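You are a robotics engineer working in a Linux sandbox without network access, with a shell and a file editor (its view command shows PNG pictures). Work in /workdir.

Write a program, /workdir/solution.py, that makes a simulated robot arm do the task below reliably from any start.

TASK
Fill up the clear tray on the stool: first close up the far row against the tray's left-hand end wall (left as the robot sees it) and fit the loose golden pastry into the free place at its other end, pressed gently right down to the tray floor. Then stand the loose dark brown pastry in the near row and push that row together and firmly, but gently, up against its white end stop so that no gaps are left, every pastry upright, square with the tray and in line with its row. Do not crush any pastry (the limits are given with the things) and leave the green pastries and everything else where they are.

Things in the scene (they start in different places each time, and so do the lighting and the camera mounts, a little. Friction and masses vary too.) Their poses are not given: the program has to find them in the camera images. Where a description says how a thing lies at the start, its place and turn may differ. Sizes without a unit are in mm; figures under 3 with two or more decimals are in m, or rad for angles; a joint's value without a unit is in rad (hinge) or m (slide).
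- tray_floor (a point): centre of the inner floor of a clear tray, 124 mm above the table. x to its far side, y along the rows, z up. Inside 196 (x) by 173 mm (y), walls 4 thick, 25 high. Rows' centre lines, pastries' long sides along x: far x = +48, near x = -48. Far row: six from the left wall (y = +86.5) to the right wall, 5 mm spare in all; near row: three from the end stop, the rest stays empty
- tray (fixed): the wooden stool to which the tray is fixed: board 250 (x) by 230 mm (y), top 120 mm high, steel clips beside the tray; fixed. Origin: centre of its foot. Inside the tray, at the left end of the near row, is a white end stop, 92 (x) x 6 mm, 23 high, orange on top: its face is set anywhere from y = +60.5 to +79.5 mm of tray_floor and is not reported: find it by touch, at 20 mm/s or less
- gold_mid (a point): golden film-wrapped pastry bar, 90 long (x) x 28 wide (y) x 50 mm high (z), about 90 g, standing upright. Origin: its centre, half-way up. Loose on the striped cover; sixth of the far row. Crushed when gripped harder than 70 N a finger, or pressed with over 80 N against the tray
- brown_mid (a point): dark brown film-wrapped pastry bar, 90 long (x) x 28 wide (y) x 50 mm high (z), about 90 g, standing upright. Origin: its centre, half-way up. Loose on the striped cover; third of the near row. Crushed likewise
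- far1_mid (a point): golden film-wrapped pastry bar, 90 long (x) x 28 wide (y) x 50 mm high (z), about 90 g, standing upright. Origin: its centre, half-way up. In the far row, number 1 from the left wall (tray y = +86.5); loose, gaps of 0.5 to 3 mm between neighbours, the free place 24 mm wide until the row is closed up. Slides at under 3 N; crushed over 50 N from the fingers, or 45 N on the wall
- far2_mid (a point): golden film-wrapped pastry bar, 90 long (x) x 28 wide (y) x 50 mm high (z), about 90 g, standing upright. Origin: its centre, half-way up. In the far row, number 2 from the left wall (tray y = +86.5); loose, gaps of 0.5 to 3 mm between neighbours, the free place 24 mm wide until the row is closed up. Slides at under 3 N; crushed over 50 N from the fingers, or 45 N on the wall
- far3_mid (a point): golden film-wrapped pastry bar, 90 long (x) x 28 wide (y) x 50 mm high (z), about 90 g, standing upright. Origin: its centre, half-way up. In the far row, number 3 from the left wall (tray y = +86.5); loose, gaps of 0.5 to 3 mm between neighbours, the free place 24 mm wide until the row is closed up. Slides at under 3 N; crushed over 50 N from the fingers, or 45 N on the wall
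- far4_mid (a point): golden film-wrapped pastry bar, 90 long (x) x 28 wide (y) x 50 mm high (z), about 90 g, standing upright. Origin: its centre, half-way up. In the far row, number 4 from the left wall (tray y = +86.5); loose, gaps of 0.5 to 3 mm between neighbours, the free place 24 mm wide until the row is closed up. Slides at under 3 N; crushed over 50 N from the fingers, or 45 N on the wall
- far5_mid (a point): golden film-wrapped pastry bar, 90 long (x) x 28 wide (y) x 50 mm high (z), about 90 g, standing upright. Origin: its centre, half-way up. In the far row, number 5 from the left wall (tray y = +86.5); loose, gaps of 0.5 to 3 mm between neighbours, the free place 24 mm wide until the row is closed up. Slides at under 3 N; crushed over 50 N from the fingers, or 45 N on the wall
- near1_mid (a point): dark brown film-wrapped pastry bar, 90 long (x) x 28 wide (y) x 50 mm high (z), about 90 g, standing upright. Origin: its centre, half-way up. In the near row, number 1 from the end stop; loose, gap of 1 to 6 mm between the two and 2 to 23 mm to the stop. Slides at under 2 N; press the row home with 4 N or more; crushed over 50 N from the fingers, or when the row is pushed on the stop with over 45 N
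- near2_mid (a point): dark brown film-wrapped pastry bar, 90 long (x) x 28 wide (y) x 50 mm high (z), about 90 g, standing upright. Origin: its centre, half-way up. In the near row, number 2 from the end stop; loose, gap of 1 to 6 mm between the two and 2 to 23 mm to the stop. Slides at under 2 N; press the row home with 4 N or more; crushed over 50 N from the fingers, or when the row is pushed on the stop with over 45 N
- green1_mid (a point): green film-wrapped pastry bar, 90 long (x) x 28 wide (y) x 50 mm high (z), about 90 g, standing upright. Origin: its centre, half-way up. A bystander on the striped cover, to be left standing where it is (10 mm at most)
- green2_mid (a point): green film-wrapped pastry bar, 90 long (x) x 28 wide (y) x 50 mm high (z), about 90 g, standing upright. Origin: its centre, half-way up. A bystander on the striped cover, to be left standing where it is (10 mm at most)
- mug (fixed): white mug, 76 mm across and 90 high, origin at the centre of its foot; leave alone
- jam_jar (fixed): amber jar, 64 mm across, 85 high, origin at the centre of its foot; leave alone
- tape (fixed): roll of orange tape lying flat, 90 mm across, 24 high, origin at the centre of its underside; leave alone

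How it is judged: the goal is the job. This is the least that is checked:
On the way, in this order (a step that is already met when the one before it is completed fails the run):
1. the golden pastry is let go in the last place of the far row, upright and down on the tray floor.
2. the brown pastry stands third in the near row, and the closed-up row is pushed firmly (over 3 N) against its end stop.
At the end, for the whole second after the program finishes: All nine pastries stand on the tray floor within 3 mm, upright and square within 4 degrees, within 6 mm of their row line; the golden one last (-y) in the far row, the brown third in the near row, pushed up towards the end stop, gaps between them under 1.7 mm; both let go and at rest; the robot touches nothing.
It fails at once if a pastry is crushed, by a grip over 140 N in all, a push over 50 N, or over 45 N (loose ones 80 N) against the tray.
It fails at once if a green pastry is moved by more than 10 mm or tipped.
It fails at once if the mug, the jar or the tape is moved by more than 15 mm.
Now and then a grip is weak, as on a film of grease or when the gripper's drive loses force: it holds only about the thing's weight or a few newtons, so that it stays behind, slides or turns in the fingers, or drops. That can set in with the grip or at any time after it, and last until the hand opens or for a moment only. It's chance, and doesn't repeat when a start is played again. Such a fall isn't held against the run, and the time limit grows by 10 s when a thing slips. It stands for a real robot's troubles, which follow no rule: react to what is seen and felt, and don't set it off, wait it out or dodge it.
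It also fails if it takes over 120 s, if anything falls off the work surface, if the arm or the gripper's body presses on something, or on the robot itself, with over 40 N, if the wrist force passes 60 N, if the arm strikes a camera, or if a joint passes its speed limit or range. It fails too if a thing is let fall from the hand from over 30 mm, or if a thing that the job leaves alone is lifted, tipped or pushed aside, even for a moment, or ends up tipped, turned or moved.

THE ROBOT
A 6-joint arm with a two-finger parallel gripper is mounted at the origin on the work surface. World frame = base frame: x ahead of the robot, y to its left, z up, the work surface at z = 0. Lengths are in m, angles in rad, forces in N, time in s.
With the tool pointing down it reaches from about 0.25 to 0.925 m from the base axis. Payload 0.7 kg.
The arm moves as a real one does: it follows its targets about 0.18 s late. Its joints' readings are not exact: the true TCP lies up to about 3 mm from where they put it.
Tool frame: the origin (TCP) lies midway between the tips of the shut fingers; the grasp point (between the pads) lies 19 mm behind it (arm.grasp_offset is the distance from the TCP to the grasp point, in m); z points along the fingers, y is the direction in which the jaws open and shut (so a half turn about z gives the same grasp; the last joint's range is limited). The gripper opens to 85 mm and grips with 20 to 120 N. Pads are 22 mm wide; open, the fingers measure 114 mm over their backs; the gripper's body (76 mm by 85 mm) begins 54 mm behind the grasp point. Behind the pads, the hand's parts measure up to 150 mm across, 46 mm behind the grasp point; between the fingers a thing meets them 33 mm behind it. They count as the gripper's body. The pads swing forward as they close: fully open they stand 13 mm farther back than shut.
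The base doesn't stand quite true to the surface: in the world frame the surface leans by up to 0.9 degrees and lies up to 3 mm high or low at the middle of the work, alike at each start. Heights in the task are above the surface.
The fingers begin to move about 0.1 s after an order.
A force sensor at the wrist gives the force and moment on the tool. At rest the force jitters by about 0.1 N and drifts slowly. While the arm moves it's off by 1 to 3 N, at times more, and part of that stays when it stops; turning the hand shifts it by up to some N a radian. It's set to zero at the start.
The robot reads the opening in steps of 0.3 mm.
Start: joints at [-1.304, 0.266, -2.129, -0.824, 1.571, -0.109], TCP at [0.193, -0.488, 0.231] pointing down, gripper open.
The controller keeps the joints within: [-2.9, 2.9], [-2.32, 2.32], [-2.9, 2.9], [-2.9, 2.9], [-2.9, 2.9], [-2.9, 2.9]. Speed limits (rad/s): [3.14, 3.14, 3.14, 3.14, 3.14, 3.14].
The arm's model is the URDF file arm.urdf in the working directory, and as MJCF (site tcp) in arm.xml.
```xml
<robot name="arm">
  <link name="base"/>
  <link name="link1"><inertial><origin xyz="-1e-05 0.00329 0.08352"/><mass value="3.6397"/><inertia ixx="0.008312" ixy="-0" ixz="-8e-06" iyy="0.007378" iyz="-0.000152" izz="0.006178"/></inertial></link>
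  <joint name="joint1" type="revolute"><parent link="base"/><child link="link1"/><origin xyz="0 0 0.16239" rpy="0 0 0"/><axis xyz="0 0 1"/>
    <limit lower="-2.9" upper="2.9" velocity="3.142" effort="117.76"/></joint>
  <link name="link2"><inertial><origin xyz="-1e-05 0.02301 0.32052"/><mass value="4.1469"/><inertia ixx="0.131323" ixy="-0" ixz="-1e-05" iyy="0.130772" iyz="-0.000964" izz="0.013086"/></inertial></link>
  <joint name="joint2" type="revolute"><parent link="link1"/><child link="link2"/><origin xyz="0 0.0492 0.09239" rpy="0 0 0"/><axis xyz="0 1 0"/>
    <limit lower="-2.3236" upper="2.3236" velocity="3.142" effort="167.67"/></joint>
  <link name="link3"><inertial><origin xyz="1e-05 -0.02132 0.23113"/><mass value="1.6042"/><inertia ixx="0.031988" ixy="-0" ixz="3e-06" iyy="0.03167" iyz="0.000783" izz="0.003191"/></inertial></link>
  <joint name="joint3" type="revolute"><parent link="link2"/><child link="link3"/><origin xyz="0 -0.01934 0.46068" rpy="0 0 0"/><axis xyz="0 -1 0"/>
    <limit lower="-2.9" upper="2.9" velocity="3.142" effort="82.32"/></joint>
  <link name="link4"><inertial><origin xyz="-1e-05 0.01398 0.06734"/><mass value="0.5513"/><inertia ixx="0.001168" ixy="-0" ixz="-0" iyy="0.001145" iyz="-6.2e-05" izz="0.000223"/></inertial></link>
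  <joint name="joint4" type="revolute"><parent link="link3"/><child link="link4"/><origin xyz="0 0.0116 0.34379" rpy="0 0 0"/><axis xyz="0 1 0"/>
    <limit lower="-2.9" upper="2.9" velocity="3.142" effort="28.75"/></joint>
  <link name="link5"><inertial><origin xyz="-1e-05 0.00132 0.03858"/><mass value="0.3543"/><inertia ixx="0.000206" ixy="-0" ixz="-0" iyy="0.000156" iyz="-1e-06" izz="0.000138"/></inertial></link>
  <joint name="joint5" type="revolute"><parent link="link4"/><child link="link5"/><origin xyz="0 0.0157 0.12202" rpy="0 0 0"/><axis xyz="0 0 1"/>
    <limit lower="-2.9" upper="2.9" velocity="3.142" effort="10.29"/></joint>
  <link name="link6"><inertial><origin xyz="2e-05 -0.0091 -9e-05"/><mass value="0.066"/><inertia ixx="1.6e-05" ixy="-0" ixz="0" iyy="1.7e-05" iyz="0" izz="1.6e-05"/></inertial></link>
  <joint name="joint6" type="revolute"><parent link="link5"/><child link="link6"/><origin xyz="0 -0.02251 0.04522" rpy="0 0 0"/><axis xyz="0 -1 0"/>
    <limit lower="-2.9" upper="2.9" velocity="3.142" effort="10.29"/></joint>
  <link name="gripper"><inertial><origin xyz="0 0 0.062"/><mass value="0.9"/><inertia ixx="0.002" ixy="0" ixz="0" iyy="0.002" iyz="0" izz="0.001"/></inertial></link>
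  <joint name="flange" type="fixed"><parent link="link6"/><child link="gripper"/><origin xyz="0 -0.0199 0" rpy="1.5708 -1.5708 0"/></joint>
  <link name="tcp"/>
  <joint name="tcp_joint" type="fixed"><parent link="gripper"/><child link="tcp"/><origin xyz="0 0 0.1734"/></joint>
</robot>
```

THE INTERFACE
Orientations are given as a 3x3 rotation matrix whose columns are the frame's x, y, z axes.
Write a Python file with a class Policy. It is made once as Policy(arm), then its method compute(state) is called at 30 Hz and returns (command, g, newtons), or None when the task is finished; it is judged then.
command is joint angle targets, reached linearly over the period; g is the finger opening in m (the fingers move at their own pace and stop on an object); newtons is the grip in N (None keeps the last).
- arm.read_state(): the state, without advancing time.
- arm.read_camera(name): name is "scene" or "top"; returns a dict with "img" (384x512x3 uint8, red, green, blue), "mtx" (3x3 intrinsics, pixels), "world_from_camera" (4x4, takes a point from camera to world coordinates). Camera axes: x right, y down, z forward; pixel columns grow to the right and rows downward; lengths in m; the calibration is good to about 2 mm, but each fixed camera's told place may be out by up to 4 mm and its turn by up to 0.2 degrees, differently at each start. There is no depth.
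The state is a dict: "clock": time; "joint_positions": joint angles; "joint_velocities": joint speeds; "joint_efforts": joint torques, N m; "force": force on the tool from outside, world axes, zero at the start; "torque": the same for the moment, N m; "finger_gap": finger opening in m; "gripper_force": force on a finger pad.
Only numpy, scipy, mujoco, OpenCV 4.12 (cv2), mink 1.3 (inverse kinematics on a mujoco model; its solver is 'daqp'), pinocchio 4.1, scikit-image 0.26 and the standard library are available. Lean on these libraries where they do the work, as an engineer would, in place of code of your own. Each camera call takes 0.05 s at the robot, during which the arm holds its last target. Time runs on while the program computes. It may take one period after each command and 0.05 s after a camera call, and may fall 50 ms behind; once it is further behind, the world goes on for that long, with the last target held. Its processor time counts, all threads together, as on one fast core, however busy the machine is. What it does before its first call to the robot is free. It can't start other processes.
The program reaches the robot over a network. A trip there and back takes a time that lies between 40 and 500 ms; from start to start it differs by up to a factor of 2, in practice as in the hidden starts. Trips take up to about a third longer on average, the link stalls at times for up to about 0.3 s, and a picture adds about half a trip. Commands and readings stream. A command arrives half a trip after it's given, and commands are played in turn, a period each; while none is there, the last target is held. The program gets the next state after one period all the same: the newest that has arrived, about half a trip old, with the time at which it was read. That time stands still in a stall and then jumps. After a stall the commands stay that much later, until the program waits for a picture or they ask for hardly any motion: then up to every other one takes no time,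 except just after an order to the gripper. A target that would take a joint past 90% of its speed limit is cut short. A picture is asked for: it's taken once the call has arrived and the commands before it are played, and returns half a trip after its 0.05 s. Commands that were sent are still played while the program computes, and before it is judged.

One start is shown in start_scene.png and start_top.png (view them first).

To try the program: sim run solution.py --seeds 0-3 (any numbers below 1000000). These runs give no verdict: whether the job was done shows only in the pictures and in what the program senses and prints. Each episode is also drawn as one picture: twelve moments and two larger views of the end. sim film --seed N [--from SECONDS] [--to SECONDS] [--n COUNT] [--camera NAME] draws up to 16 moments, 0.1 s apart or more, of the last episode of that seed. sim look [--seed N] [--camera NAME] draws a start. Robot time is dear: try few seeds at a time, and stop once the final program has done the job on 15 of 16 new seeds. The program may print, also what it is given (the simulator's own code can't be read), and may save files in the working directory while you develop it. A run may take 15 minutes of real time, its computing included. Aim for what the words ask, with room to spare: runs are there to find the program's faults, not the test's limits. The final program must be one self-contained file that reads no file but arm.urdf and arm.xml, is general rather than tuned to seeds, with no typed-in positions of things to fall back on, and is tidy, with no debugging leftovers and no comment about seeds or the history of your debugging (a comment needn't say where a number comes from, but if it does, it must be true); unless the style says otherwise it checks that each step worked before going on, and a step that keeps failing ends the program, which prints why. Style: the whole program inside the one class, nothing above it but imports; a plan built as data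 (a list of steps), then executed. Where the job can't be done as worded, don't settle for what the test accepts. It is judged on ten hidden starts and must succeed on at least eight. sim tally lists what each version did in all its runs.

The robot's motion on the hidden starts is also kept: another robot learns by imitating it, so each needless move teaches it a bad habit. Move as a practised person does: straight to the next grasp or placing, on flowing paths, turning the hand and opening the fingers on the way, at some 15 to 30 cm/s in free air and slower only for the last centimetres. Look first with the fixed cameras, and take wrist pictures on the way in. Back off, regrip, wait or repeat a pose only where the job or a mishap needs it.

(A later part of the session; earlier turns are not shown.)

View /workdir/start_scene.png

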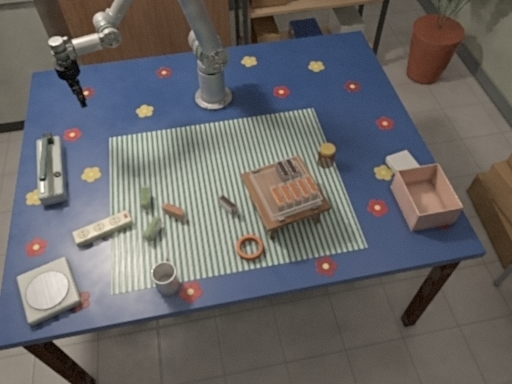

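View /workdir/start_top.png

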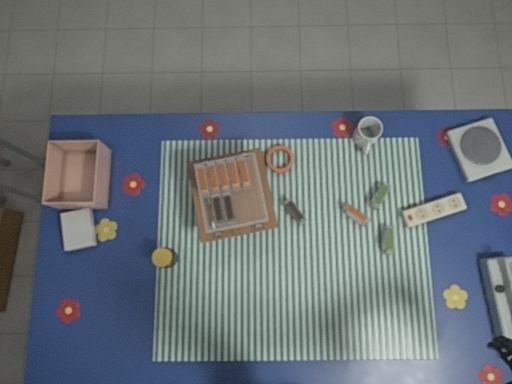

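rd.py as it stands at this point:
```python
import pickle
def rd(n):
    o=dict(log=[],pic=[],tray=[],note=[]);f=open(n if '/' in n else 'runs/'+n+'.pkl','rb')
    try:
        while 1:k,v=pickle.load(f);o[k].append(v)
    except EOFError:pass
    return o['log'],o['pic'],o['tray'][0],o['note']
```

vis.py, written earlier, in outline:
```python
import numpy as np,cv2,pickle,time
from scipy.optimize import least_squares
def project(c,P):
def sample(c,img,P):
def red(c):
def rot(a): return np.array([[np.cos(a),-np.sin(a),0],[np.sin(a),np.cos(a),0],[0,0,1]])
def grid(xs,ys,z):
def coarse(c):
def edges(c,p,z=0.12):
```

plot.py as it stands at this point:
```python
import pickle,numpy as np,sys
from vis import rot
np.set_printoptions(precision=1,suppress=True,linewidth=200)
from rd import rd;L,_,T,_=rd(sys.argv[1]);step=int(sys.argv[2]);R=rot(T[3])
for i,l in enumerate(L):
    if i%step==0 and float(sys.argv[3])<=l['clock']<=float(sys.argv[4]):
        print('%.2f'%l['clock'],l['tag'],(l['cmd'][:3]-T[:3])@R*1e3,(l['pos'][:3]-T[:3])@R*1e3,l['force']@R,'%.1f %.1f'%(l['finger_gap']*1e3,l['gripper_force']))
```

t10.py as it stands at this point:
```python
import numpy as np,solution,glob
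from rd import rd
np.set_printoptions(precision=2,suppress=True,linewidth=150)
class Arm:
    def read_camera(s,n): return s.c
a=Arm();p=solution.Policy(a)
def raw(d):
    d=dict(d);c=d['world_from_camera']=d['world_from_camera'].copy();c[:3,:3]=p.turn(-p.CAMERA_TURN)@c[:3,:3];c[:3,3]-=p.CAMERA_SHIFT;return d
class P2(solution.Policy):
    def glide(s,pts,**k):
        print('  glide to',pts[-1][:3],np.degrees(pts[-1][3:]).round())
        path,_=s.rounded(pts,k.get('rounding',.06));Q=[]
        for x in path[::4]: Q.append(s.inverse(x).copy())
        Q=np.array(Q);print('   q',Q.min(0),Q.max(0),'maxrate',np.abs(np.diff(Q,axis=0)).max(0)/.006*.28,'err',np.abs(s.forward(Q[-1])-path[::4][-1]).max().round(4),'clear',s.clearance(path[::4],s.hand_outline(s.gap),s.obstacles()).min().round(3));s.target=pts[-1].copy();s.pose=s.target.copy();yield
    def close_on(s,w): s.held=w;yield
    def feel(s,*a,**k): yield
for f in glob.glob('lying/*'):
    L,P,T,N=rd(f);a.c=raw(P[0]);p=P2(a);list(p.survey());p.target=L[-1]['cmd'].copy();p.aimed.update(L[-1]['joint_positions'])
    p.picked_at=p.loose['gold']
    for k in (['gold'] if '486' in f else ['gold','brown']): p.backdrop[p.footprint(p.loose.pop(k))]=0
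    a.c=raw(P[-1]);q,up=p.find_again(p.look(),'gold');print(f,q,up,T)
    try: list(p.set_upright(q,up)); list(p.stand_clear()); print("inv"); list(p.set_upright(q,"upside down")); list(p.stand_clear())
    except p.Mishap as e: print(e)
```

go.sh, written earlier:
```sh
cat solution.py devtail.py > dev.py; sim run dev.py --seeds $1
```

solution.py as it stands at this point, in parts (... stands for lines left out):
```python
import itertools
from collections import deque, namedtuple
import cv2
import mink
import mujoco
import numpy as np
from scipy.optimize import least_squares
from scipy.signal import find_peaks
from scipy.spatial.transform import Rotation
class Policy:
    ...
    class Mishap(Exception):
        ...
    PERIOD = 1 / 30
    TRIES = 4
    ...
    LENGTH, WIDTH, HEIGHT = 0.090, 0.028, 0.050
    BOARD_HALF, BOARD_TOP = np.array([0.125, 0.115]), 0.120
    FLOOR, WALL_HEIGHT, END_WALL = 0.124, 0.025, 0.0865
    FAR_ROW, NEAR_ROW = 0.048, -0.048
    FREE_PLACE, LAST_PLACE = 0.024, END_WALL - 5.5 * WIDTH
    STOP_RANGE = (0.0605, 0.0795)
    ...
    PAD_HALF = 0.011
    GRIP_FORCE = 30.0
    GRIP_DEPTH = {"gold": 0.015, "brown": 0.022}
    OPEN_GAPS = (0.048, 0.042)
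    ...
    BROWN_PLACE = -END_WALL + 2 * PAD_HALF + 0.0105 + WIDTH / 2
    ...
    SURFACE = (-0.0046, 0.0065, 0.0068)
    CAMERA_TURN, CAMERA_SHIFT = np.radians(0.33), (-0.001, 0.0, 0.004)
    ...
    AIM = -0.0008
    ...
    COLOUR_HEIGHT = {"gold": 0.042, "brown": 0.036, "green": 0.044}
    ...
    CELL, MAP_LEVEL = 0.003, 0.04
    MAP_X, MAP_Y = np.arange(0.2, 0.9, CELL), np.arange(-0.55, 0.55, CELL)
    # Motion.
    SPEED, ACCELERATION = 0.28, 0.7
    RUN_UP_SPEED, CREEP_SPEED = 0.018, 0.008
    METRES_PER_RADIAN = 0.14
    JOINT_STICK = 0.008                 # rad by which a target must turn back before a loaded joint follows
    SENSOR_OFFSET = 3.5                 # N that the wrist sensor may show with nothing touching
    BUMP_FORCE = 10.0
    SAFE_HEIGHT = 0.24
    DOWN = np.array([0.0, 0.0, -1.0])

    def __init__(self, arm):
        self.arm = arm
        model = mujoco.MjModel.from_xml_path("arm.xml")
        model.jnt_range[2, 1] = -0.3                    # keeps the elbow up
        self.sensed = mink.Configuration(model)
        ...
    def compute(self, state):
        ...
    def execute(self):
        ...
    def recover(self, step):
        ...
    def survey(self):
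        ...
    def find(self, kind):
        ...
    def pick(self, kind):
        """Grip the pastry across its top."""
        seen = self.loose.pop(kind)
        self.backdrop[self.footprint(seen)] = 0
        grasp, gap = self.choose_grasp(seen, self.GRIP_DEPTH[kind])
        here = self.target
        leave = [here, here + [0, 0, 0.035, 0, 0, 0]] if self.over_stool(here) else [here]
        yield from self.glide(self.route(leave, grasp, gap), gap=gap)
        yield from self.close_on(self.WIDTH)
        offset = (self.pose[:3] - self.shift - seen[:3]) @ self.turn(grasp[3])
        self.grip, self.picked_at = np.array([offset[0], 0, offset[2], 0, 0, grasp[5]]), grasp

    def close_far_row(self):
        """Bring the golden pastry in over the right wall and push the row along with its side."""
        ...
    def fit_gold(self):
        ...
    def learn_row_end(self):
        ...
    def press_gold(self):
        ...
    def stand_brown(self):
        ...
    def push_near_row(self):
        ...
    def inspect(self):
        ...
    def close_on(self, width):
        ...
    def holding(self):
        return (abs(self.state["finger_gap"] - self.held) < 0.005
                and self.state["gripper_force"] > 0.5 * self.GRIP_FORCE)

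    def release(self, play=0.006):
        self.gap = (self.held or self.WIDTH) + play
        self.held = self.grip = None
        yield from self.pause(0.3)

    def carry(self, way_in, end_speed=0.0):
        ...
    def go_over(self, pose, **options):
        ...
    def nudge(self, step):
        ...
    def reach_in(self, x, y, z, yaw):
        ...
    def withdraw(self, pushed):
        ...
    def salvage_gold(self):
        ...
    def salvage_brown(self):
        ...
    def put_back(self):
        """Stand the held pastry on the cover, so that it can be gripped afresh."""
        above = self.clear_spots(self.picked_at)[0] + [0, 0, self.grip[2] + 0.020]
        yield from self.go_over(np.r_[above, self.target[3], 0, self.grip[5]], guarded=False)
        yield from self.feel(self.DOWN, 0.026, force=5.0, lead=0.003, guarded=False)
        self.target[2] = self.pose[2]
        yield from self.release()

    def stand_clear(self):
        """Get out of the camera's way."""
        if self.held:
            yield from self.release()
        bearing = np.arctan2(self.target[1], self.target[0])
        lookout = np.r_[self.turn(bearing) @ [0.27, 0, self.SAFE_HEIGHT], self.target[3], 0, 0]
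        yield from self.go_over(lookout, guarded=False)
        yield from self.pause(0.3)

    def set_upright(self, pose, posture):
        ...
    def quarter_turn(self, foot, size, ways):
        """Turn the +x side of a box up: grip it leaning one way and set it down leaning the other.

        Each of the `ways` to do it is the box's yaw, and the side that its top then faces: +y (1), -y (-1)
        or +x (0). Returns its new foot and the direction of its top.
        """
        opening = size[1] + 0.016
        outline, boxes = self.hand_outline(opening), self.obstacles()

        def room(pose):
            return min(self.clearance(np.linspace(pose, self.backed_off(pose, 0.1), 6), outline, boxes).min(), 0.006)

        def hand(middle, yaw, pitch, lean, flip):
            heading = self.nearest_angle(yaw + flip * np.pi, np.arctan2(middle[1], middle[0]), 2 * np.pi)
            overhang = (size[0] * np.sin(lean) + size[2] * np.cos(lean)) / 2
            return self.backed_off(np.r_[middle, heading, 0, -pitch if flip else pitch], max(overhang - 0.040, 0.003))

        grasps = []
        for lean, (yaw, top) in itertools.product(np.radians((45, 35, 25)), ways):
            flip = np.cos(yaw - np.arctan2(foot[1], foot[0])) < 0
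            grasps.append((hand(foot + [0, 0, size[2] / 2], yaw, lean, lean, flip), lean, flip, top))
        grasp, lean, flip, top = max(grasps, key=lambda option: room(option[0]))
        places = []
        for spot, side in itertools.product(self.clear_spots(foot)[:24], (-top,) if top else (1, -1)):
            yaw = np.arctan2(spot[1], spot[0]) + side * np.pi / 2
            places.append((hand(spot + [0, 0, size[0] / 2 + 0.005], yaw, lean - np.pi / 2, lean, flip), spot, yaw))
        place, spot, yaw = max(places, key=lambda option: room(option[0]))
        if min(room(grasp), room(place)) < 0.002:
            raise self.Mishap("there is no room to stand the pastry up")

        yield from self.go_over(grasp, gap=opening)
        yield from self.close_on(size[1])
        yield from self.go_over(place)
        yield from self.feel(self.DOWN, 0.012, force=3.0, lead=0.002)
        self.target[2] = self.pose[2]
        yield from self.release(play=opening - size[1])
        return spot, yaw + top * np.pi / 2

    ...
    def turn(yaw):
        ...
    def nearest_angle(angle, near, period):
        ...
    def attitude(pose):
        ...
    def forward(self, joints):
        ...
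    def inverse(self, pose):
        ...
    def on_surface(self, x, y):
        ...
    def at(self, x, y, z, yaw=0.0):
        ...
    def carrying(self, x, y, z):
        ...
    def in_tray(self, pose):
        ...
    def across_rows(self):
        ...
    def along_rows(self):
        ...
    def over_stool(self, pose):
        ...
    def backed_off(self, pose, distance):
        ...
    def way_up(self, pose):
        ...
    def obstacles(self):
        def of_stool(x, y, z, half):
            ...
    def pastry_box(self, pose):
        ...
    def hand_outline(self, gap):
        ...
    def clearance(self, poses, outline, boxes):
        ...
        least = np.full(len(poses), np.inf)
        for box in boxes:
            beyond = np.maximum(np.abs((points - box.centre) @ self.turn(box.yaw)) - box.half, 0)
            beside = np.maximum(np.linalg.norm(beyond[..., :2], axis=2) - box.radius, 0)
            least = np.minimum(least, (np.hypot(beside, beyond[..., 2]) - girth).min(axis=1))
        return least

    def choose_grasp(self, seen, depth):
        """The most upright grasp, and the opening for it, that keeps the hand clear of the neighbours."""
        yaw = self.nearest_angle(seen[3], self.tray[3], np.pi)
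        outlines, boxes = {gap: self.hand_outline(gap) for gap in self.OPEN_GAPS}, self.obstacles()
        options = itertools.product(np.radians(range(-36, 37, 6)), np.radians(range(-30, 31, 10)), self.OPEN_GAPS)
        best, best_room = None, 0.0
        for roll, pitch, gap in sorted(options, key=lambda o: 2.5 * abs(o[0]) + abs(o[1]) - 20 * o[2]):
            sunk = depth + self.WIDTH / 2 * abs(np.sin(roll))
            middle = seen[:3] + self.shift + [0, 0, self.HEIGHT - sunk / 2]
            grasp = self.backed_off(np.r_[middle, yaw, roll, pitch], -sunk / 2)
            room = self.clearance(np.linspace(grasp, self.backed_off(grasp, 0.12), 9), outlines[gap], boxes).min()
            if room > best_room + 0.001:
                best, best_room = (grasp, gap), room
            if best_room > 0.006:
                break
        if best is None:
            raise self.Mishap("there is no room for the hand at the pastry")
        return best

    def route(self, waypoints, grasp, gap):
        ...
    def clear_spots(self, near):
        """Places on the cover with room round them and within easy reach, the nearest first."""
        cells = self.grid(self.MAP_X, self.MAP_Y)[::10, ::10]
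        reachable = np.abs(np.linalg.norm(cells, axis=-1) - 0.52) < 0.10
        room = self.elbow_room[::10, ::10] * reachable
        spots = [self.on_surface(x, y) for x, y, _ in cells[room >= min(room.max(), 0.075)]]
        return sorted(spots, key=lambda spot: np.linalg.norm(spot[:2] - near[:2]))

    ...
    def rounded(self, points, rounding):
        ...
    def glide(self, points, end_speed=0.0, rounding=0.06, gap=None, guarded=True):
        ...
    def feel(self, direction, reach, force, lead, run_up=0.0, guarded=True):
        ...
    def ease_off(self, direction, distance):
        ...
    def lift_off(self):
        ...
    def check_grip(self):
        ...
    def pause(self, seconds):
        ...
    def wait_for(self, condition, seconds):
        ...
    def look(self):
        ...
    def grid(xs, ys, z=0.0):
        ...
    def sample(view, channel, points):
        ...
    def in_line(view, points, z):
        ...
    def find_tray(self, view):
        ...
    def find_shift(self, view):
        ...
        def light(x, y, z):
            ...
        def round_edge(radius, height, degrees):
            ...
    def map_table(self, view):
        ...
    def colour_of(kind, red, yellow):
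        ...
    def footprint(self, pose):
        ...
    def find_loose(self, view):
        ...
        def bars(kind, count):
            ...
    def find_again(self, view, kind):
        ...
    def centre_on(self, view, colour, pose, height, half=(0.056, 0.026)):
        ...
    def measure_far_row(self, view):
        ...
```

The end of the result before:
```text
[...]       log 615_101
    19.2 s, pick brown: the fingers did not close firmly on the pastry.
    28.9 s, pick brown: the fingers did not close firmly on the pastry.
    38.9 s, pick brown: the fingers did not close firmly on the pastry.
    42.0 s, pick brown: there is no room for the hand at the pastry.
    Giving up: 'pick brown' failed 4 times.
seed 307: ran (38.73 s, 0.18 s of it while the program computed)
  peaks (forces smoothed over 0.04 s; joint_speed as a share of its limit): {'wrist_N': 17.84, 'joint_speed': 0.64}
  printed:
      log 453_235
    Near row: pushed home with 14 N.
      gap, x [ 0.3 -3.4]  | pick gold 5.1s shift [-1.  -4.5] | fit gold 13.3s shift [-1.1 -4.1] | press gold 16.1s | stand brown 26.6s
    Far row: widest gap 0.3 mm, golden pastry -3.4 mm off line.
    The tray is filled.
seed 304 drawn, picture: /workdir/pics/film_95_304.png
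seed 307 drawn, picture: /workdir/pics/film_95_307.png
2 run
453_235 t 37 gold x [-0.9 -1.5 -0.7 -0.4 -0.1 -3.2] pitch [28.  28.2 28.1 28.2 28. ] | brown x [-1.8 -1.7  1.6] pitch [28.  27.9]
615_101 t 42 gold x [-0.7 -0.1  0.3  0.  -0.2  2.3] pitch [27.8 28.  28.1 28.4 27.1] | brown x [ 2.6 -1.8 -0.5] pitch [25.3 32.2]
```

```bash
cd /workdir && python - <<'E'
from rd import rd
import numpy as np,cv2
np.set_printoptions(precision=1,suppress=True,linewidth=150)
L,P,T,N=rd('615_101');print(T*1e3,[p['tag'] for p in P],P[-1]['shift'])
from vis import rot
R=rot(T[3])
for l in L[::4]:
    if 14.5<l['clock']<19.5: print('%.2f'%l['clock'],(l['cmd'][:3]-T[:3])@R*1e3,np.degrees(l['cmd'][3:]),(l['pos'][:3]-T[:3])@R*1e3,l['force']@R,'%.1f %.1f %.0f'%(l['finger_gap']*1e3,l['gripper_force'],l['g']*1e3))
cv2.imwrite('z2.png',np.hstack([cv2.resize(p['img'][130:260,200:320],None,fx=4,fy=4,interpolation=cv2.INTER_CUBIC) for p in [P[0],P[2],P[-1]]])[...,::-1])
E
```

View /workdir/z2.png

View /workdir/pics/part_6_304.png

```text
[615.4 101.4 124.1  67.6] ['survey', 'pick gold', 'find brown', 'find brown', 'find brown'] [-0. -0. -0.]
14.57 [ -27.  -184.3  -12.3] [12.  27.  -0.1] [  20.1 -117.3   59.6] [ 0.8  0.5 -0.6] 20.8 0.0 48
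14.72 [ -34.2 -186.   -33.9] [12.6 29.2 -0. ] [   6.6 -140.9   41.2] [1.3 0.5 1.3] 41.9 0.0 48
14.88 [ -38.2 -178.1  -56.7] [12.9 30.  -0. ] [  -9.2 -166.    19. ] [ 0.7 -0.1  0.8] 48.1 0.0 48
14.98 [ -40.1 -166.5  -77.2] [12.9 30.   0. ] [ -18.1 -178.     3.7] [ 1.4  0.4 -0.1] 48.1 0.0 48
15.15 [ -41.2 -159.6  -89.4] [12.9 30.   0. ] [ -29.  -184.6  -22.9] [ 0.5 -0.5  0.1] 48.1 0.0 48
15.28 [ -41.8 -155.5  -96.5] [12.9 30.   0. ] [ -34.7 -180.5  -46.1] [ 0.9  0.3 -0.7] 48.1 0.0 48
15.40 [ -42.2 -153.1 -100.7] [12.9 30.   0. ] [ -38.4 -173.9  -66.7] [ 1.1  0.3 -0.4] 48.1 0.0 48
15.52 [ -42.4 -152.2 -102.3] [12.9 30.   0. ] [ -40.  -166.9  -80.3] [ 0.1  0.2 -0.2] 48.1 0.0 48
15.68 [ -42.4 -152.2 -102.3] [12.9 30.   0. ] [ -41.1 -159.6  -92.1] [1.  0.4 0.2] 48.1 0.0 0
15.80 [ -42.4 -152.2 -102.3] [12.9 30.   0. ] [ -41.8 -155.5  -97.9] [ 0.8  0.  -0.2] 48.1 0.0 0
15.94 [ -42.4 -152.2 -102.3] [12.9 30.   0. ] [ -42.1 -153.2 -101. ] [ 0.6  0.2 -0.6] 48.1 0.0 0
16.08 [ -42.4 -152.2 -102.3] [12.9 30.   0. ] [ -41.6 -152.6 -101.4] [-1.1  0.4  6.8] 39.5 25.9 0
16.22 [ -42.4 -152.2 -102.3] [12.9 30.   0. ] [ -41.6 -152.6 -101.3] [-0.8  0.3  6.8] 39.5 26.2 0
16.34 [ -42.4 -152.2 -102.3] [12.9 30.   0. ] [ -41.6 -152.6 -101.3] [-0.9  0.2  6.7] 39.5 26.2 0
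16.48 [ -42.4 -152.2 -102.3] [12.9 30.   0. ] [ -41.6 -152.6 -101.3] [-0.8  0.2  6.8] 39.5 26.2 0
16.61 [ -42.4 -152.2 -102.3] [12.9 30.   0. ] [ -41.6 -152.6 -101.3] [-0.8  0.2  6.6] 39.5 26.2 0
16.74 [ -42.4 -152.2 -102.3] [12.9 30.   0. ] [ -41.6 -152.6 -101.3] [-1.1  0.3  6.7] 39.5 26.2 0
16.82 [ -42.4 -152.2 -102.3] [12.9 30.   0. ] [ -41.6 -152.6 -101.3] [-1.   0.1  6.6] 39.5 26.2 0
16.99 [ -42.4 -152.2 -102.3] [12.9 30.   0. ] [ -41.6 -152.6 -101.4] [-0.8  0.3  6.6] 39.5 26.2 48
17.14 [ -42.4 -152.2 -102.3] [12.9 30.   0. ] [ -41.6 -152.6 -101.3] [-0.9  0.3  6.6] 39.5 26.2 48
17.26 [ -42.4 -152.2 -102.3] [12.9 30.   0. ] [ -41.6 -152.7 -101.4] [-0.9 -1.5  5.4] 40.0 11.3 48
17.40 [ -42.4 -152.2 -102.3] [12.9 30.   0. ] [ -42.  -152.5 -101.9] [ 0.6  0.2 -0.7] 48.1 0.0 48
17.52 [ -42.4 -152.2 -102.3] [12.9 30.   0. ] [ -42.1 -152.2 -102.1] [ 0.8  0.2 -0.3] 48.1 0.0 0
17.67 [ -42.4 -152.2 -102.3] [12.9 30.   0. ] [ -42.1 -151.9 -102.1] [ 0.9  0.3 -0.4] 48.1 0.0 0
17.81 [ -42.4 -152.2 -102.3] [12.9 30.   0. ] [ -42.1 -152.  -102.2] [ 0.9 -1.  -1.2] 42.1 0.6 0
17.93 [ -42.4 -152.2 -102.3] [12.9 30.   0. ] [ -41.8 -152.1 -102. ] [-1.3  0.1 12. ] 39.8 26.8 0
18.07 [ -42.4 -152.2 -102.3] [12.9 30.   0. ] [ -41.9 -152.  -102. ] [-1.1 -0.1 12.1] 39.8 26.8 0
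18.19 [ -42.4 -152.2 -102.3] [12.9 30.   0. ] [ -41.8 -152.1 -101.9] [-1.3  0.1 12.1] 39.8 26.8 0
18.34 [ -42.4 -152.2 -102.3] [12.9 30.   0. ] [ -41.9 -152.1 -102. ] [-1.1 -0.  11.9] 39.8 26.8 0
18.48 [ -42.4 -152.2 -102.3] [12.9 30.   0. ] [ -41.9 -152.  -102. ] [-1.2  0.  12. ] 39.8 26.8 0
18.61 [ -42.4 -152.2 -102.3] [12.9 30.   0. ] [ -41.8 -152.1 -102. ] [-1.2 -0.2 12.1] 39.8 26.8 0
18.73 [ -42.4 -152.2 -102.3] [12.9 30.   0. ] [ -41.8 -152.1 -102. ] [-1.2 -0.1 11.9] 39.8 26.8 48
18.88 [ -42.4 -152.2 -102.3] [12.9 30.   0. ] [ -41.8 -152.1 -102. ] [-1.2 -0.1 12.2] 39.8 26.8 48
19.00 [ -42.4 -152.2 -102.3] [12.9 30.   0. ] [ -41.9 -152.1 -102. ] [-1.  -0.1 12. ] 39.8 26.8 48
19.12 [ -42.4 -152.2 -102.3] [12.9 30.   0. ] [ -42.1 -152.  -102.3] [1.  0.1 0.1] 47.8 0.0 48
19.27 [ -42.1 -153.9  -99.3] [12.9 30.   0. ] [ -42.1 -152.  -102.3] [ 0.8  0.3 -0.2] 48.1 0.0 48
19.35 [ -40.9 -161.6  -85.8] [12.9 30.   0. ] [ -42.2 -152.  -102.3] [ 0.6  0.3 -0.3] 48.1 0.0 48
19.48 [ -38.7 -175.3  -61.5] [12.9 30.   0. ] [ -42.2 -152.  -102.3] [ 0.6  0.3 -0.2] 48.1 0.0 48
```

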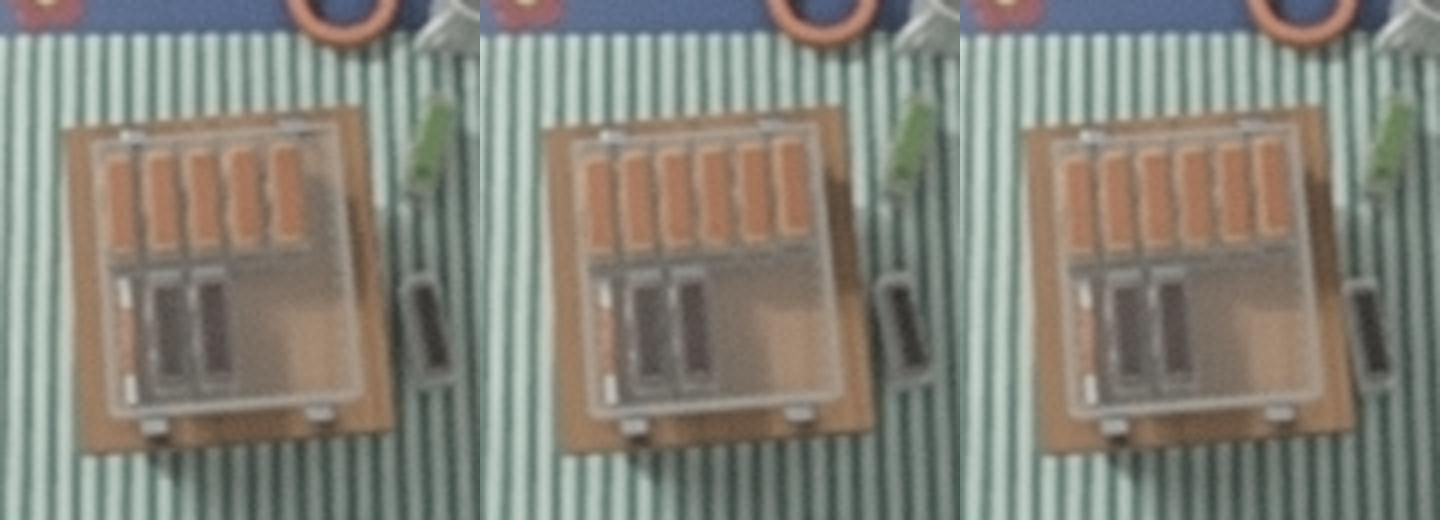

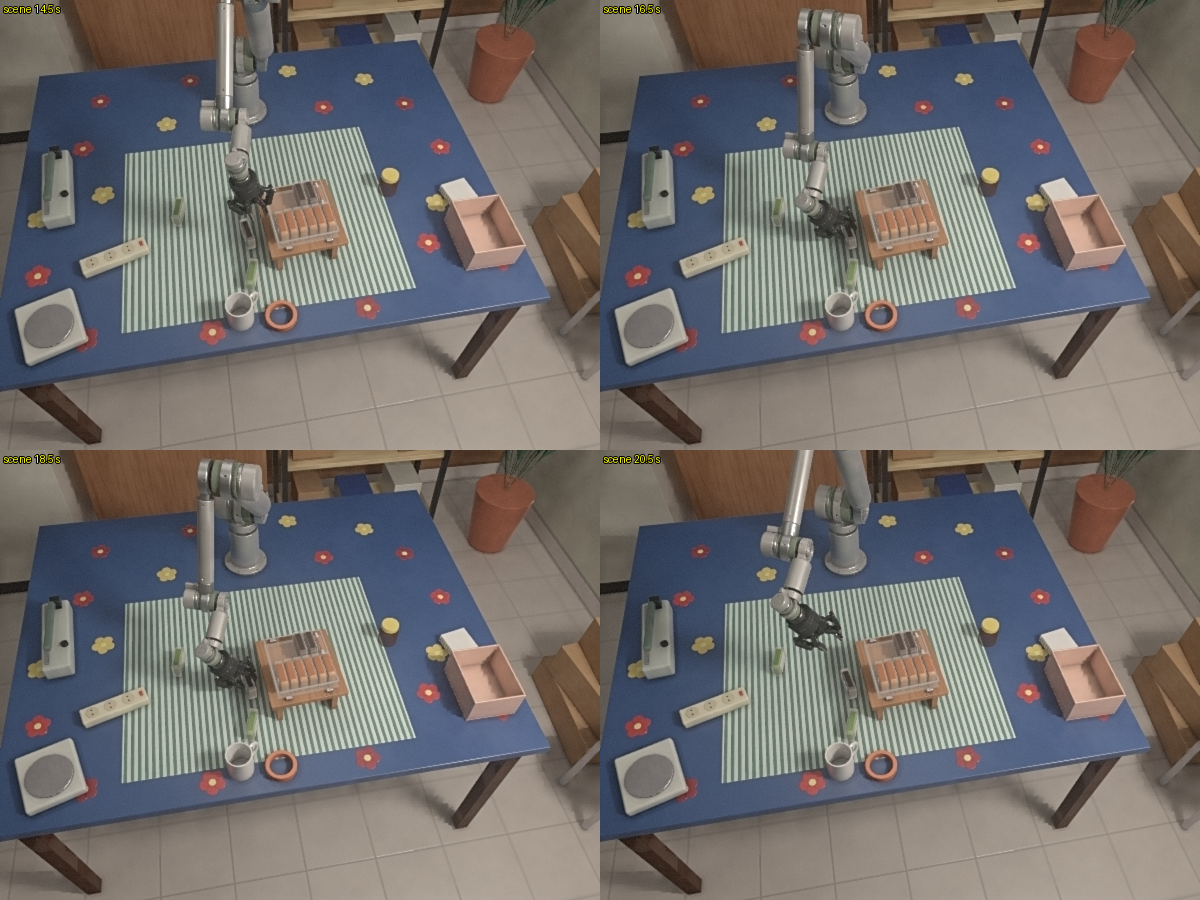

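```bash
cd /workdir && python - <<'E'
s=open('solution.py').read()
def sub(a,b):
    global s
    assert s.count(a)==1,a; s=s.replace(a,b)
sub("""        return (abs(self.state["finger_gap"] - self.held) < 0.005
""","""        """+'"""Whether the grip is firm. A rolled hand spans a standing pastry diagonally until it lifts it."""'+"""
        diagonal = 0.025 * abs(np.sin(self.target[4]))
        return (-0.005 < self.state["finger_gap"] - self.held < 0.005 + diagonal
""")
sub("""grasp[5]]), grasp
""","""grasp[5]]), grasp
        if abs(grasp[4]) > np.radians(15):
            raise self.Mishap("the pastry can only be gripped askew here, so it must be moved into the open")
""")
sub("self.feel(self.DOWN, 0.026,","self.feel(self.DOWN, 0.034,")
open('solution.py','w').write(s)
E
sh go.sh 304; python ev.py 1; python plot.py 615_101 6 15.8 27 | cut -c1-130
```

```text
seed 304: ran (28.87 s, 0.26 s of it while the program computed)
  peaks (forces smoothed over 0.04 s; joint_speed as a share of its limit): {'wrist_N': 21.07, 'joint_speed': 0.37}
  printed:
      log 615_101
    15.9 s, pick brown: the pastry can only be gripped askew here, so it must be moved into the open.
    25.0 s, find brown: the pastry is not seen on the cover.
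    25.8 s, find brown: the pastry is not seen on the cover.
    26.4 s, find brown: the pastry is not seen on the cover.
    27.1 s, find brown: the pastry is not seen on the cover.
    Giving up: 'find brown' failed 4 times.
seed 304 drawn, picture: /workdir/pics/film_96_304.png
1 run
615_101 t 27 gold x [-0.9 -0.   0.2 -0.1 -0.2  1.7] pitch [27.8 28.  28.2 28.3 27.2] | brown x [ 2.7 -1.7 -0.5] pitch [25.3 32.4]
16.00 pick brown [ -42.6 -153.9  -99.3] [ -42.1 -152.6 -101.3] [-0.4 -0.1  6.6] 39.5 26.4
16.21 pick brown [ -40.4 -167.7  -75. ] [ -42.  -152.6 -101.3] [-0.7  0.   6.5] 39.5 26.2
16.40 pick brown [ -37.2 -187.9  -26.9] [ -42.6 -152.3 -101.3] [ 2.6 -0.1  3.8] 39.5 25.8
16.60 pick brown [ -36.6 -191.6   28.8] [ -44.5 -158.5  -85.8] [ 0.1  1.4 -1.3] 36.4 26.0
16.79 pick brown [ -36.7 -191.6   80.4] [ -40.4 -176.9  -45.2] [ 0.  -0.3 -0.8] 36.4 26.0
16.98 pick brown [ -49.3 -191.4  109.3] [ -38.3 -185.2    6.6] [ 1.4  0.3 -0.9] 36.4 26.0
17.20 pick brown [ -82.5 -190.9  115.9] [ -37.6 -186.5   64. ] [ 1.3  0.6 -1.2] 36.4 26.0
17.39 pick brown [-132.4 -190.   115.9] [ -44.6 -188.6   98.7] [ 2.4 -0.4  0.3] 36.4 26.0
17.57 pick brown [-170.4 -189.4  112.6] [ -68.8 -190.8  110.3] [ 0.9 -1.4 -0.7] 36.4 26.0
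17.80 pick brown [-187.3 -189.1   89.4] [-121.7 -190.6  112.5] [ 1.6  0.1 -0.5] 36.4 25.9
17.98 pick brown [-188.6 -189.1   41. ] [-157.7 -189.6  111.7] [ 0.9 -0.  -0.1] 36.4 26.0
18.18 pick brown [-188.6 -189.1  -14.9] [-181.4 -189.2   96.7] [-0.2  0.2 -0.2] 36.4 26.0
18.39 pick brown [-188.6 -189.1  -54.4] [-186.1 -189.8   55.4] [ 0.9 -0.3  0.1] 36.4 26.0
18.60 pick brown [-188.6 -189.1  -72.8] [-186.6 -189.9    0.4] [ 1.3  0.3 -1.3] 36.4 26.0
18.79 pick brown [-188.6 -189.1  -81. ] [-187.7 -189.5  -43. ] [ 1.2  0.  -1.5] 36.4 25.9
19.00 pick brown [-188.6 -189.1  -82.8] [-188.2 -189.3  -67.8] [ 0.7  0.4 -1.4] 36.4 26.0
19.21 pick brown [-188.6 -189.1  -82.8] [-188.4 -189.5  -78.7] [ 0.7 -0.1 -1.4] 36.4 26.0
19.34 pick brown [-188.6 -189.1  -84.1] [-188.4 -189.2  -81.6] [ 1.1 -0.1 -1.1] 36.4 26.0
19.57 pick brown [-188.6 -189.1  -85.4] [-188.4 -189.1  -82.4] [ 0.8  0.  -0.8] 36.4 26.0
19.79 pick brown [-188.6 -189.1  -86.7] [-188.5 -189.1  -83.8] [ 0.7 -0.2 -0.7] 36.4 26.0
19.99 pick brown [-188.6 -189.1  -88.3] [-188.6 -189.   -85.3] [ 1.1 -0.3 -0.6] 36.4 26.0
20.20 pick brown [-188.6 -189.1  -89.6] [-188.6 -189.   -86.6] [ 1.1 -0.4 -0.7] 36.4 26.0
20.36 pick brown [-188.6 -189.1  -90.8] [-188.6 -189.   -87.8] [ 0.8  0.  -0.8] 36.4 26.0
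20.59 pick brown [-188.6 -189.1  -92.3] [-188.6 -189.   -89.3] [ 1.1 -0.  -1.1] 36.4 26.0
20.81 pick brown [-188.6 -189.1  -93.3] [-188.6 -189.   -90.6] [ 0.7 -0.1 -0.8] 36.4 26.0
21.00 pick brown [-188.6 -189.1  -94.8] [-188.7 -189.   -92. ] [ 0.7 -0.2 -1.1] 36.4 26.0
21.20 pick brown [-188.6 -189.1  -96.2] [-188.7 -189.   -93.2] [ 1.   0.1 -1.1] 36.4 26.0
21.40 pick brown [-188.6 -189.1  -97.8] [-188.8 -188.9  -94.8] [ 0.8  0.  -0.7] 36.4 26.0
21.60 pick brown [-188.6 -189.1  -99.3] [-188.9 -188.9  -96.3] [ 0.9  0.  -0.8] 36.4 26.0
21.81 pick brown [-188.6 -189.1 -100.7] [-189.  -188.9  -97.7] [ 0.9  0.2 -0.9] 36.4 26.0
21.99 pick brown [-188.6 -189.1 -102.1] [-189.1 -188.8  -99.1] [ 0.9  0.2 -0.2] 36.4 26.0
22.19 pick brown [-188.6 -189.1  -99.8] [-188.6 -189.   -99.8] [-1.3  1.3  9. ] 36.4 27.5
22.41 pick brown [-188.6 -189.1  -99.8] [-187.8 -189.5 -100. ] [-4.6  1.9 19.5] 36.4 29.2
22.58 pick brown [-188.6 -189.1  -90. ] [-187.6 -189.6 -100. ] [-3.7  1.4 20. ] 36.4 29.4
22.77 pick brown [-188.6 -189.1  -52.7] [-187.7 -189.5 -100. ] [ 0.3 -0.2 16.3] 36.4 29.5
22.99 pick brown [-188.6 -189.1    2.9] [-190.3 -188.4  -95.5] [ 0.2 -0.1 -1.5] 36.4 26.0
23.16 pick brown [-188.6 -189.1   58.7] [-191.2 -188.   -71.4] [ 0.6  0.4 -1.6] 36.4 26.0
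23.36 pick brown [-192.9 -187.8   98.3] [-190.5 -188.3  -21.8] [ 0.9  1.1 -0.6] 36.4 26.0
23.44 pick brown [-216.1 -180.9  115. ] [-190.1 -188.5    1.3] [ 0.8  0.  -1.6] 36.4 26.0
23.80 pick brown [-262.2 -167.1  115.9] [-189.7 -188.7   81. ] [ 1.1  0.3 -0.2] 36.4 26.0
23.99 pick brown [-313.2 -151.8  115.9] [-193.4 -187.    90.3] [ 1.  -0.7 -2.1] 36.4 26.0
24.19 pick brown [-342.8 -142.9  115.9] [-207.  -181.6  111.6] [ 2.2 -0.4 -0.5] 36.4 26.0
24.40 pick brown [-356.1 -138.9  115.9] [-249.7 -168.8  116.2] [ 1.3  0.3 -1.3] 36.4 26.0
24.60 pick brown [-361.5 -137.3  115.9] [-299.8 -154.2  117.2] [ 0.1 -0.2 -0.7] 36.4 26.0
24.81 pick brown [-362.2 -137.1  115.9] [-334.7 -144.   117.6] [ 0.5 -0.1 -1.1] 36.4 26.0
25.00 find brown [-362.2 -137.1  115.9] [-351.2 -139.4  117. ] [ 0.5  0.2 -1.3] 36.4 26.0
25.66 find brown [-362.2 -137.1  115.9] [-362.2 -137.2  115.9] [ 1.2 -0.2 -1. ] 36.4 26.0
26.17 find brown [-362.2 -137.1  115.9] [-362.2 -137.1  115.9] [ 1.2  0.  -1. ] 36.4 26.0
26.38 find brown [-362.2 -137.1  115.9] [-362.2 -137.1  115.9] [ 1.2 -0.1 -0.9] 36.4 26.0
26.89 find brown [-362.2 -137.1  115.9] [-362.2 -137.1  115.9] [ 1.2 -0.1 -0.9] 36.4 26.0
```

```bash
cd /workdir && python - <<'E'
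s=open('solution.py').read()
def sub(a,b):
    global s
    assert s.count(a)==1,a; s=s.replace(a,b)
def between(a,b,new):
    global s
    i=s.index(a);j=s.index(b,i);s=s[:i]+new+s[j:]
sub("A rolled hand spans a standing pastry diagonally until it lifts it.","A rolled hand pinches a standing pastry across a diagonal.")
sub("np.array([offset[0], 0, offset[2], 0, 0, grasp[5]]), grasp","np.r_[offset[0], 0, offset[2], 0, grasp[4:]], grasp")
sub("if abs(grasp[4]) > np.radians(15):","if grasp[4] != 0:")
sub("self.gap = (self.held or self.WIDTH) + play",'self.gap = max(self.state["finger_gap"], self.WIDTH) + play')
between("        above = self.clear_spots(self.picked_at)","    def stand_clear",'''        places = [np.r_[spot + [0, 0, self.grip[2] + 0.020], self.target[3], self.grip[4:]]
                  for spot in self.clear_spots(self.picked_at)]
        yield from self.go_over(max(places, key=lambda place: self.room_at(place, self.OPEN_GAPS[0])), guarded=False)
        yield from self.feel(self.DOWN, 0.034, force=5.0, lead=0.003, guarded=False)
        self.target[2] = self.pose[2]
        yield from self.release(play=0.012)

''')
between("        outline, boxes = self.hand_outline(opening)","        def hand(middle","\n")
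sub("room(option[0]))\n        places","self.room_at(option[0], opening))\n        places")
sub("key=lambda option: room(option[0]))","key=lambda option: self.room_at(option[0], opening))")
sub("min(room(grasp), room(place))","min(self.room_at(grasp, opening), self.room_at(place, opening))")
sub("self.clear_spots(foot)[:24]","self.clear_spots(foot)")
sub("np.linalg.norm(spot[:2] - near[:2]))","np.linalg.norm(spot[:2] - near[:2]))[:24]")
sub('"""Places on the cover with room round them and within easy reach, the nearest first."""','"""The nearest places on the cover that have room round them and are within easy reach."""')
sub("    def choose_grasp(",'''    def room_at(self, pose, gap):
        """The clearance on the way in along the fingers to this pose, as far as more of it is of use."""
        way_in = np.linspace(pose, self.backed_off(pose, 0.12), 9)
        return min(self.clearance(way_in, self.hand_outline(gap), self.obstacles()).min(), self.AMPLE_ROOM)

    def choose_grasp(''')
sub("        outlines, boxes = {gap: self.hand_outline(gap) for gap in self.OPEN_GAPS}, self.obstacles()\n","")
sub("2.5 * abs(o[0])","10 * abs(o[0])")
between("            room = self.clearance(np.linspace(grasp","        if best is None",'''            room = self.room_at(grasp, gap)
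            if room == self.AMPLE_ROOM:
                return grasp, gap
            if room > best_room + 0.001:
                best, best_room = (grasp, gap), room
''')
sub("    SAFE_HEIGHT = 0.24\n","    SAFE_HEIGHT, AMPLE_ROOM = 0.24, 0.006\n")
open('solution.py','w').write(s)
E
awk 'length>120{print FNR": "length}' solution.py; python offl.py | grep -v runs; python t10.py | grep -v "  q " | head -14; sh go.sh 304,15; python ev.py 2;python plot.py 615_101 6 15.8 27 | cut -c1-130
```

```text
15 brown [12. 30.] 0.048
114 gold [ 0. 10.] 0.042
137 gold [ 0. 20.] 0.048
148 brown [  0. -20.] 0.048
153 gold [ 0. 10.] 0.048
181 gold [ 0. 30.] 0.048
191 gold [  0. -10.] 0.048
9 24.0
lying/558_265.pkl [ 0.46 -0.21 -0.   -0.08] on its side [ 0.56  0.27  0.12 -0.14]
  glide to [ 0.46 -0.21  0.01] [-4.  0. 45.]
  glide to [ 0.41 -0.31  0.05] [-127.    0.  -45.]
seed 304: ran (44.03 s, 0.3 s of it while the program computed)
  peaks (forces smoothed over 0.04 s; joint_speed as a share of its limit): {'wrist_N': 25.69, 'joint_speed': 0.63}
  printed:
      log 615_101
    15.9 s, pick brown: the pastry can only be gripped askew here, so it must be moved into the open.
    Near row: pushed home with 10 N.
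      gap, x [0.5 1.3]  | pick gold 4.5s shift [-1.  -1.5] | fit gold 11.1s shift [-0.9 -2.2] | press gold 13.3s | stand brown 33.6s
    Far row: widest gap 0.5 mm, golden pastry +1.3 mm off line.
    The tray is filled.
seed 15: ran (60.53 s, 0.28 s of it while the program computed)
  peaks (forces smoothed over 0.04 s; joint_speed as a share of its limit): {'wrist_N': 28.55, 'joint_speed': 0.63}
  printed:
      log 584_140
    7.3 s, close far row: the pastry slipped out of the fingers.
    27.9 s, pick brown: the pastry can only be gripped askew here, so it must be moved into the open.
    Near row: pushed home with 12 N.
      gap, x [0.3 2.3]  | pick gold 6.4s shift [-0.5  0.5] | pick gold 13.4s shift [-0.5  0.5] | fit gold 22.1s shift [-0.8 -2.1] | press gold 25.1s | stand brown 48.7s
    Far row: widest gap 0.3 mm, golden pastry +2.3 mm off line.
    The tray is filled.
seed 15 drawn, picture: /workdir/pics/film_98_15.png
seed 304 drawn, picture: /workdir/pics/film_98_304.png
2 run
615_101 t 42 gold x [-0.7 -0.5  0.4 -0.1 -0.2  1.6] pitch [27.8 28.1 28.  28.4 27.1] | brown x [-1.3 -0.4  2.2] pitch [27.9 27.8]
584_140 t 59 gold x [1.1 0.  0.8 0.5 0.3 2.4] pitch [27.7 28.1 28.  28.3 27.7] | brown x [-0.7 -2.5  0.1] pitch [26.8 28.3]
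15.82 pick brown [ -42.9 -152.2 -102.3] [ -42.6 -153.1 -101. ] [ 0.6  0.2 -0.3] 48.1 0.0
16.02 pick brown [ -42.4 -155.3  -96.9] [ -42.  -152.7 -101.3] [-0.9  0.2  6.5] 39.5 26.2
16.23 pick brown [ -39.8 -171.4  -68.6] [ -42.  -152.7 -101.3] [-0.9  0.   6.7] 39.5 26.2
16.43 pick brown [ -36.9 -189.7  -17.8] [ -43.5 -152.1 -100.8] [ 2.5 -1.4  2.4] 39.0 25.7
16.62 pick brown [ -36.6 -191.7   38.1] [ -43.9 -161.6  -80.3] [-0.   1.2 -1.6] 36.4 26.0
16.79 pick brown [ -37.4 -191.9   86.3] [ -40.2 -177.7  -43.1] [ 0.  -0.4 -0.7] 36.4 26.0
17.01 pick brown [ -53.  -195.9  111. ] [ -38.1 -185.7   15.9] [ 0.6  0.2 -0.8] 36.4 26.0
17.21 pick brown [ -90.7 -205.4  115.9] [ -37.8 -186.6   67.3] [ 1.5  0.6 -1.2] 36.4 26.0
17.42 pick brown [-142.1 -218.4  115.9] [ -48.5 -190.5  100.7] [ 1.2  0.3 -1.6] 36.4 26.0
17.59 pick brown [-172.7 -226.2  105.9] [ -74.3 -200.2  113.2] [ 1.1 -0.3 -0.6] 36.4 26.0
17.82 pick brown [-182.3 -228.6   74.3] [-129.8 -214.9  115. ] [ 0.8  0.  -1.2] 36.4 26.0
18.00 pick brown [-182.4 -228.5   20.9] [-162.  -222.5  109.3] [ 0.1  0.3 -0.4] 36.4 26.0
18.21 pick brown [-184.2 -216.7  -32.3] [-178.  -227.1   86.7] [ 0.3  0.  -0.5] 36.4 26.0
18.42 pick brown [-186.8 -200.6  -62.5] [-180.  -227.9   37.3] [ 1.1 -0.3 -1.6] 36.4 26.0
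18.62 pick brown [-188.  -192.9  -76.1] [-183.  -222.8  -17. ] [ 1.  -0.2 -2.3] 36.4 26.0
18.82 pick brown [-188.5 -189.6  -81.8] [-186.2 -207.8  -52.3] [ 1.1  0.2 -1.5] 36.4 26.0
19.01 pick brown [-188.6 -189.1  -82.8] [-187.7 -198.2  -69.8] [ 0.3  0.6 -1.9] 36.4 26.0
19.23 pick brown [-188.6 -189.1  -82.8] [-188.4 -191.6  -79.7] [ 0.3  0.2 -1.5] 36.4 26.0
19.37 pick brown [-188.6 -189.1  -84.4] [-188.5 -189.9  -81.9] [ 0.8  0.1 -1.4] 36.4 26.0
19.58 pick brown [-188.6 -189.1  -85.5] [-188.5 -189.3  -82.5] [ 0.7  0.4 -1.1] 36.4 26.0
19.82 pick brown [-188.6 -189.1  -86.9] [-188.6 -189.1  -84.1] [ 0.7  0.3 -1.2] 36.4 26.0
20.02 pick brown [-188.6 -189.1  -88.5] [-188.6 -189.1  -85.5] [ 0.9  0.1 -1.3] 36.4 26.0
20.23 pick brown [-188.6 -189.1  -89.8] [-188.6 -189.1  -86.8] [ 0.7  0.  -1.1] 36.4 26.0
20.38 pick brown [-188.6 -189.1  -91. ] [-188.6 -189.1  -88. ] [ 1.1  0.3 -0.9] 36.4 26.0
20.62 pick brown [-188.6 -189.1  -92.5] [-188.6 -189.1  -89.5] [ 0.9  0.3 -1.3] 36.4 26.0
20.83 pick brown [-188.6 -189.1  -93.6] [-188.6 -189.1  -91. ] [ 0.7  0.3 -1.2] 36.4 26.0
21.02 pick brown [-188.6 -189.1  -95.2] [-188.6 -189.1  -92.4] [ 1.   0.  -1.3] 36.4 26.0
21.23 pick brown [-188.6 -189.1  -96.5] [-188.6 -189.1  -93.5] [ 1.5  0.2 -1.3] 36.4 26.0
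21.43 pick brown [-188.6 -189.1  -98. ] [-188.6 -189.1  -95. ] [ 0.9  0.2 -1.2] 36.4 26.0
21.62 pick brown [-188.6 -189.1  -99.4] [-188.6 -189.1  -96.4] [ 0.8  0.6 -1. ] 36.4 26.0
21.83 pick brown [-188.6 -189.1 -100.9] [-188.6 -189.1  -97.9] [ 0.8  0.4 -1.2] 36.4 26.0
22.02 pick brown [-188.6 -189.1 -102.1] [-188.6 -189.1  -99.1] [ 1.   0.3 -1.1] 36.4 26.0
22.20 pick brown [-188.6 -189.1  -99.6] [-187.9 -189.2  -99.7] [-2.2  1.6 12.1] 36.4 30.3
22.43 pick brown [-188.6 -189.1  -99.6] [-186.9 -189.6  -99.9] [-5.5  1.7 24.9] 36.4 34.5
22.62 pick brown [-187.5 -196.   -87.5] [-187.8 -189.1 -100.4] [ 1.1  0.2 -0.2] 48.4 0.0
22.77 pick brown [-184.3 -216.   -50.7] [-188.7 -188.8 -100.8] [ 0.8  0.  -0.1] 48.4 0.0
23.02 pick brown [-182.4 -228.5    3.5] [-190.7 -189.9  -91.8] [ 0.6  1.  -0.6] 48.4 0.0
23.22 pick brown [-182.3 -228.6   59.4] [-187.1 -206.3  -61.4] [ 1.4  1.  -1.4] 48.4 0.0
23.38 pick brown [-186.8 -226.3   99.8] [-184.1 -219.8  -19.9] [ 1.  -0.1 -0.5] 48.4 0.0
23.44 pick brown [-208.5 -215.3  115.4] [-183.6 -222.    -3.9] [ 0.8  0.  -1. ] 48.4 0.0
23.82 pick brown [-250.  -194.2  115.9] [-182.6 -224.6   78. ] [0.6 0.6 0.3] 48.4 0.0
24.00 pick brown [-296.9 -170.3  115.9] [-185.6 -225.1   88.5] [ 0.7 -0.1 -1.1] 48.4 0.0
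24.22 pick brown [-334.1 -151.4  115.9] [-201.  -221.4  112.4] [ 1.5 -1.1 -0.3] 48.4 0.0
24.41 pick brown [-351.9 -142.3  115.9] [-235.4 -205.   116.7] [ 1.2 -0.1 -0.4] 48.4 0.0
24.62 pick brown [-359.9 -138.3  115.9] [-284.6 -179.1  117.6] [0.6 0.  0.4] 48.4 0.0
24.82 pick brown [-362.2 -137.1  115.9] [-324.3 -158.2  117.9] [ 0.2  0.1 -0.6] 48.4 0.0
25.02 pick brown [-362.2 -137.1  115.9] [-346.5 -146.8  117.8] [-0.1 -0.5 -0.3] 48.4 0.0
25.69 pick brown [-357.1 -138.7  112.6] [-362.1 -137.2  115.9] [ 1.  -0.   0.2] 48.4 0.0
25.84 pick brown [-330.7 -147.    95.4] [-362.1 -137.1  115.9] [ 0.9 -0.1  0. ] 48.4 0.0
26.09 pick brown [-286.6 -160.9   66.7] [-353.9 -139.8  113.3] [0.8 0.3 0.1] 48.4 0.0
26.28 pick brown [-241.3 -175.1   37.2] [-332.6 -146.5   99. ] [ 1.3 -0.2  0.9] 48.4 0.0
26.45 pick brown [-206.4 -186.1    8. ] [-301.5 -155.9   75.9] [ 1.1  0.7 -0.2] 48.1 0.0
26.67 pick brown [-188.7 -191.6  -28.1] [-255.1 -170.5   45.2] [ 0.9 -0.6  0.5] 48.1 0.0
26.87 pick brown [-186.5 -192.3  -67. ] [-217.6 -182.3   16.4] [ 1.7 -0.5 -0.4] 48.1 0.0
Traceback (most recent call last):
  File "/workdir/t10.py", line 22, in <module>
    try: list(p.set_upright(q,up)); list(p.stand_clear()); print("inv"); list(p.set_upright(q,"upside down")); list(p.stand_clear())
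         ~~~~^^^^^^^^^^^^^^^^^^^^^
  File "/workdir/solution.py", line 430, in set_upright
    foot, yaw = yield from self.quarter_turn(pose[:3] + self.shift, size, ways)
                ^^^^^^^^^^^^^^^^^^^^^^^^^^^^^^^^^^^^^^^^^^^^^^^^^^^^^^^^^^^^^^^
  File "/workdir/solution.py", line 464, in quarter_turn
    yield from self.release(play=opening - size[1])
  File "/workdir/solution.py", line 346, in release
    self.gap = max(self.state["finger_gap"], self.WIDTH) + play
                   ~~~~~~~~~~^^^^^^^^^^^^^^
TypeError: 'NoneType' object is not subscriptable
```

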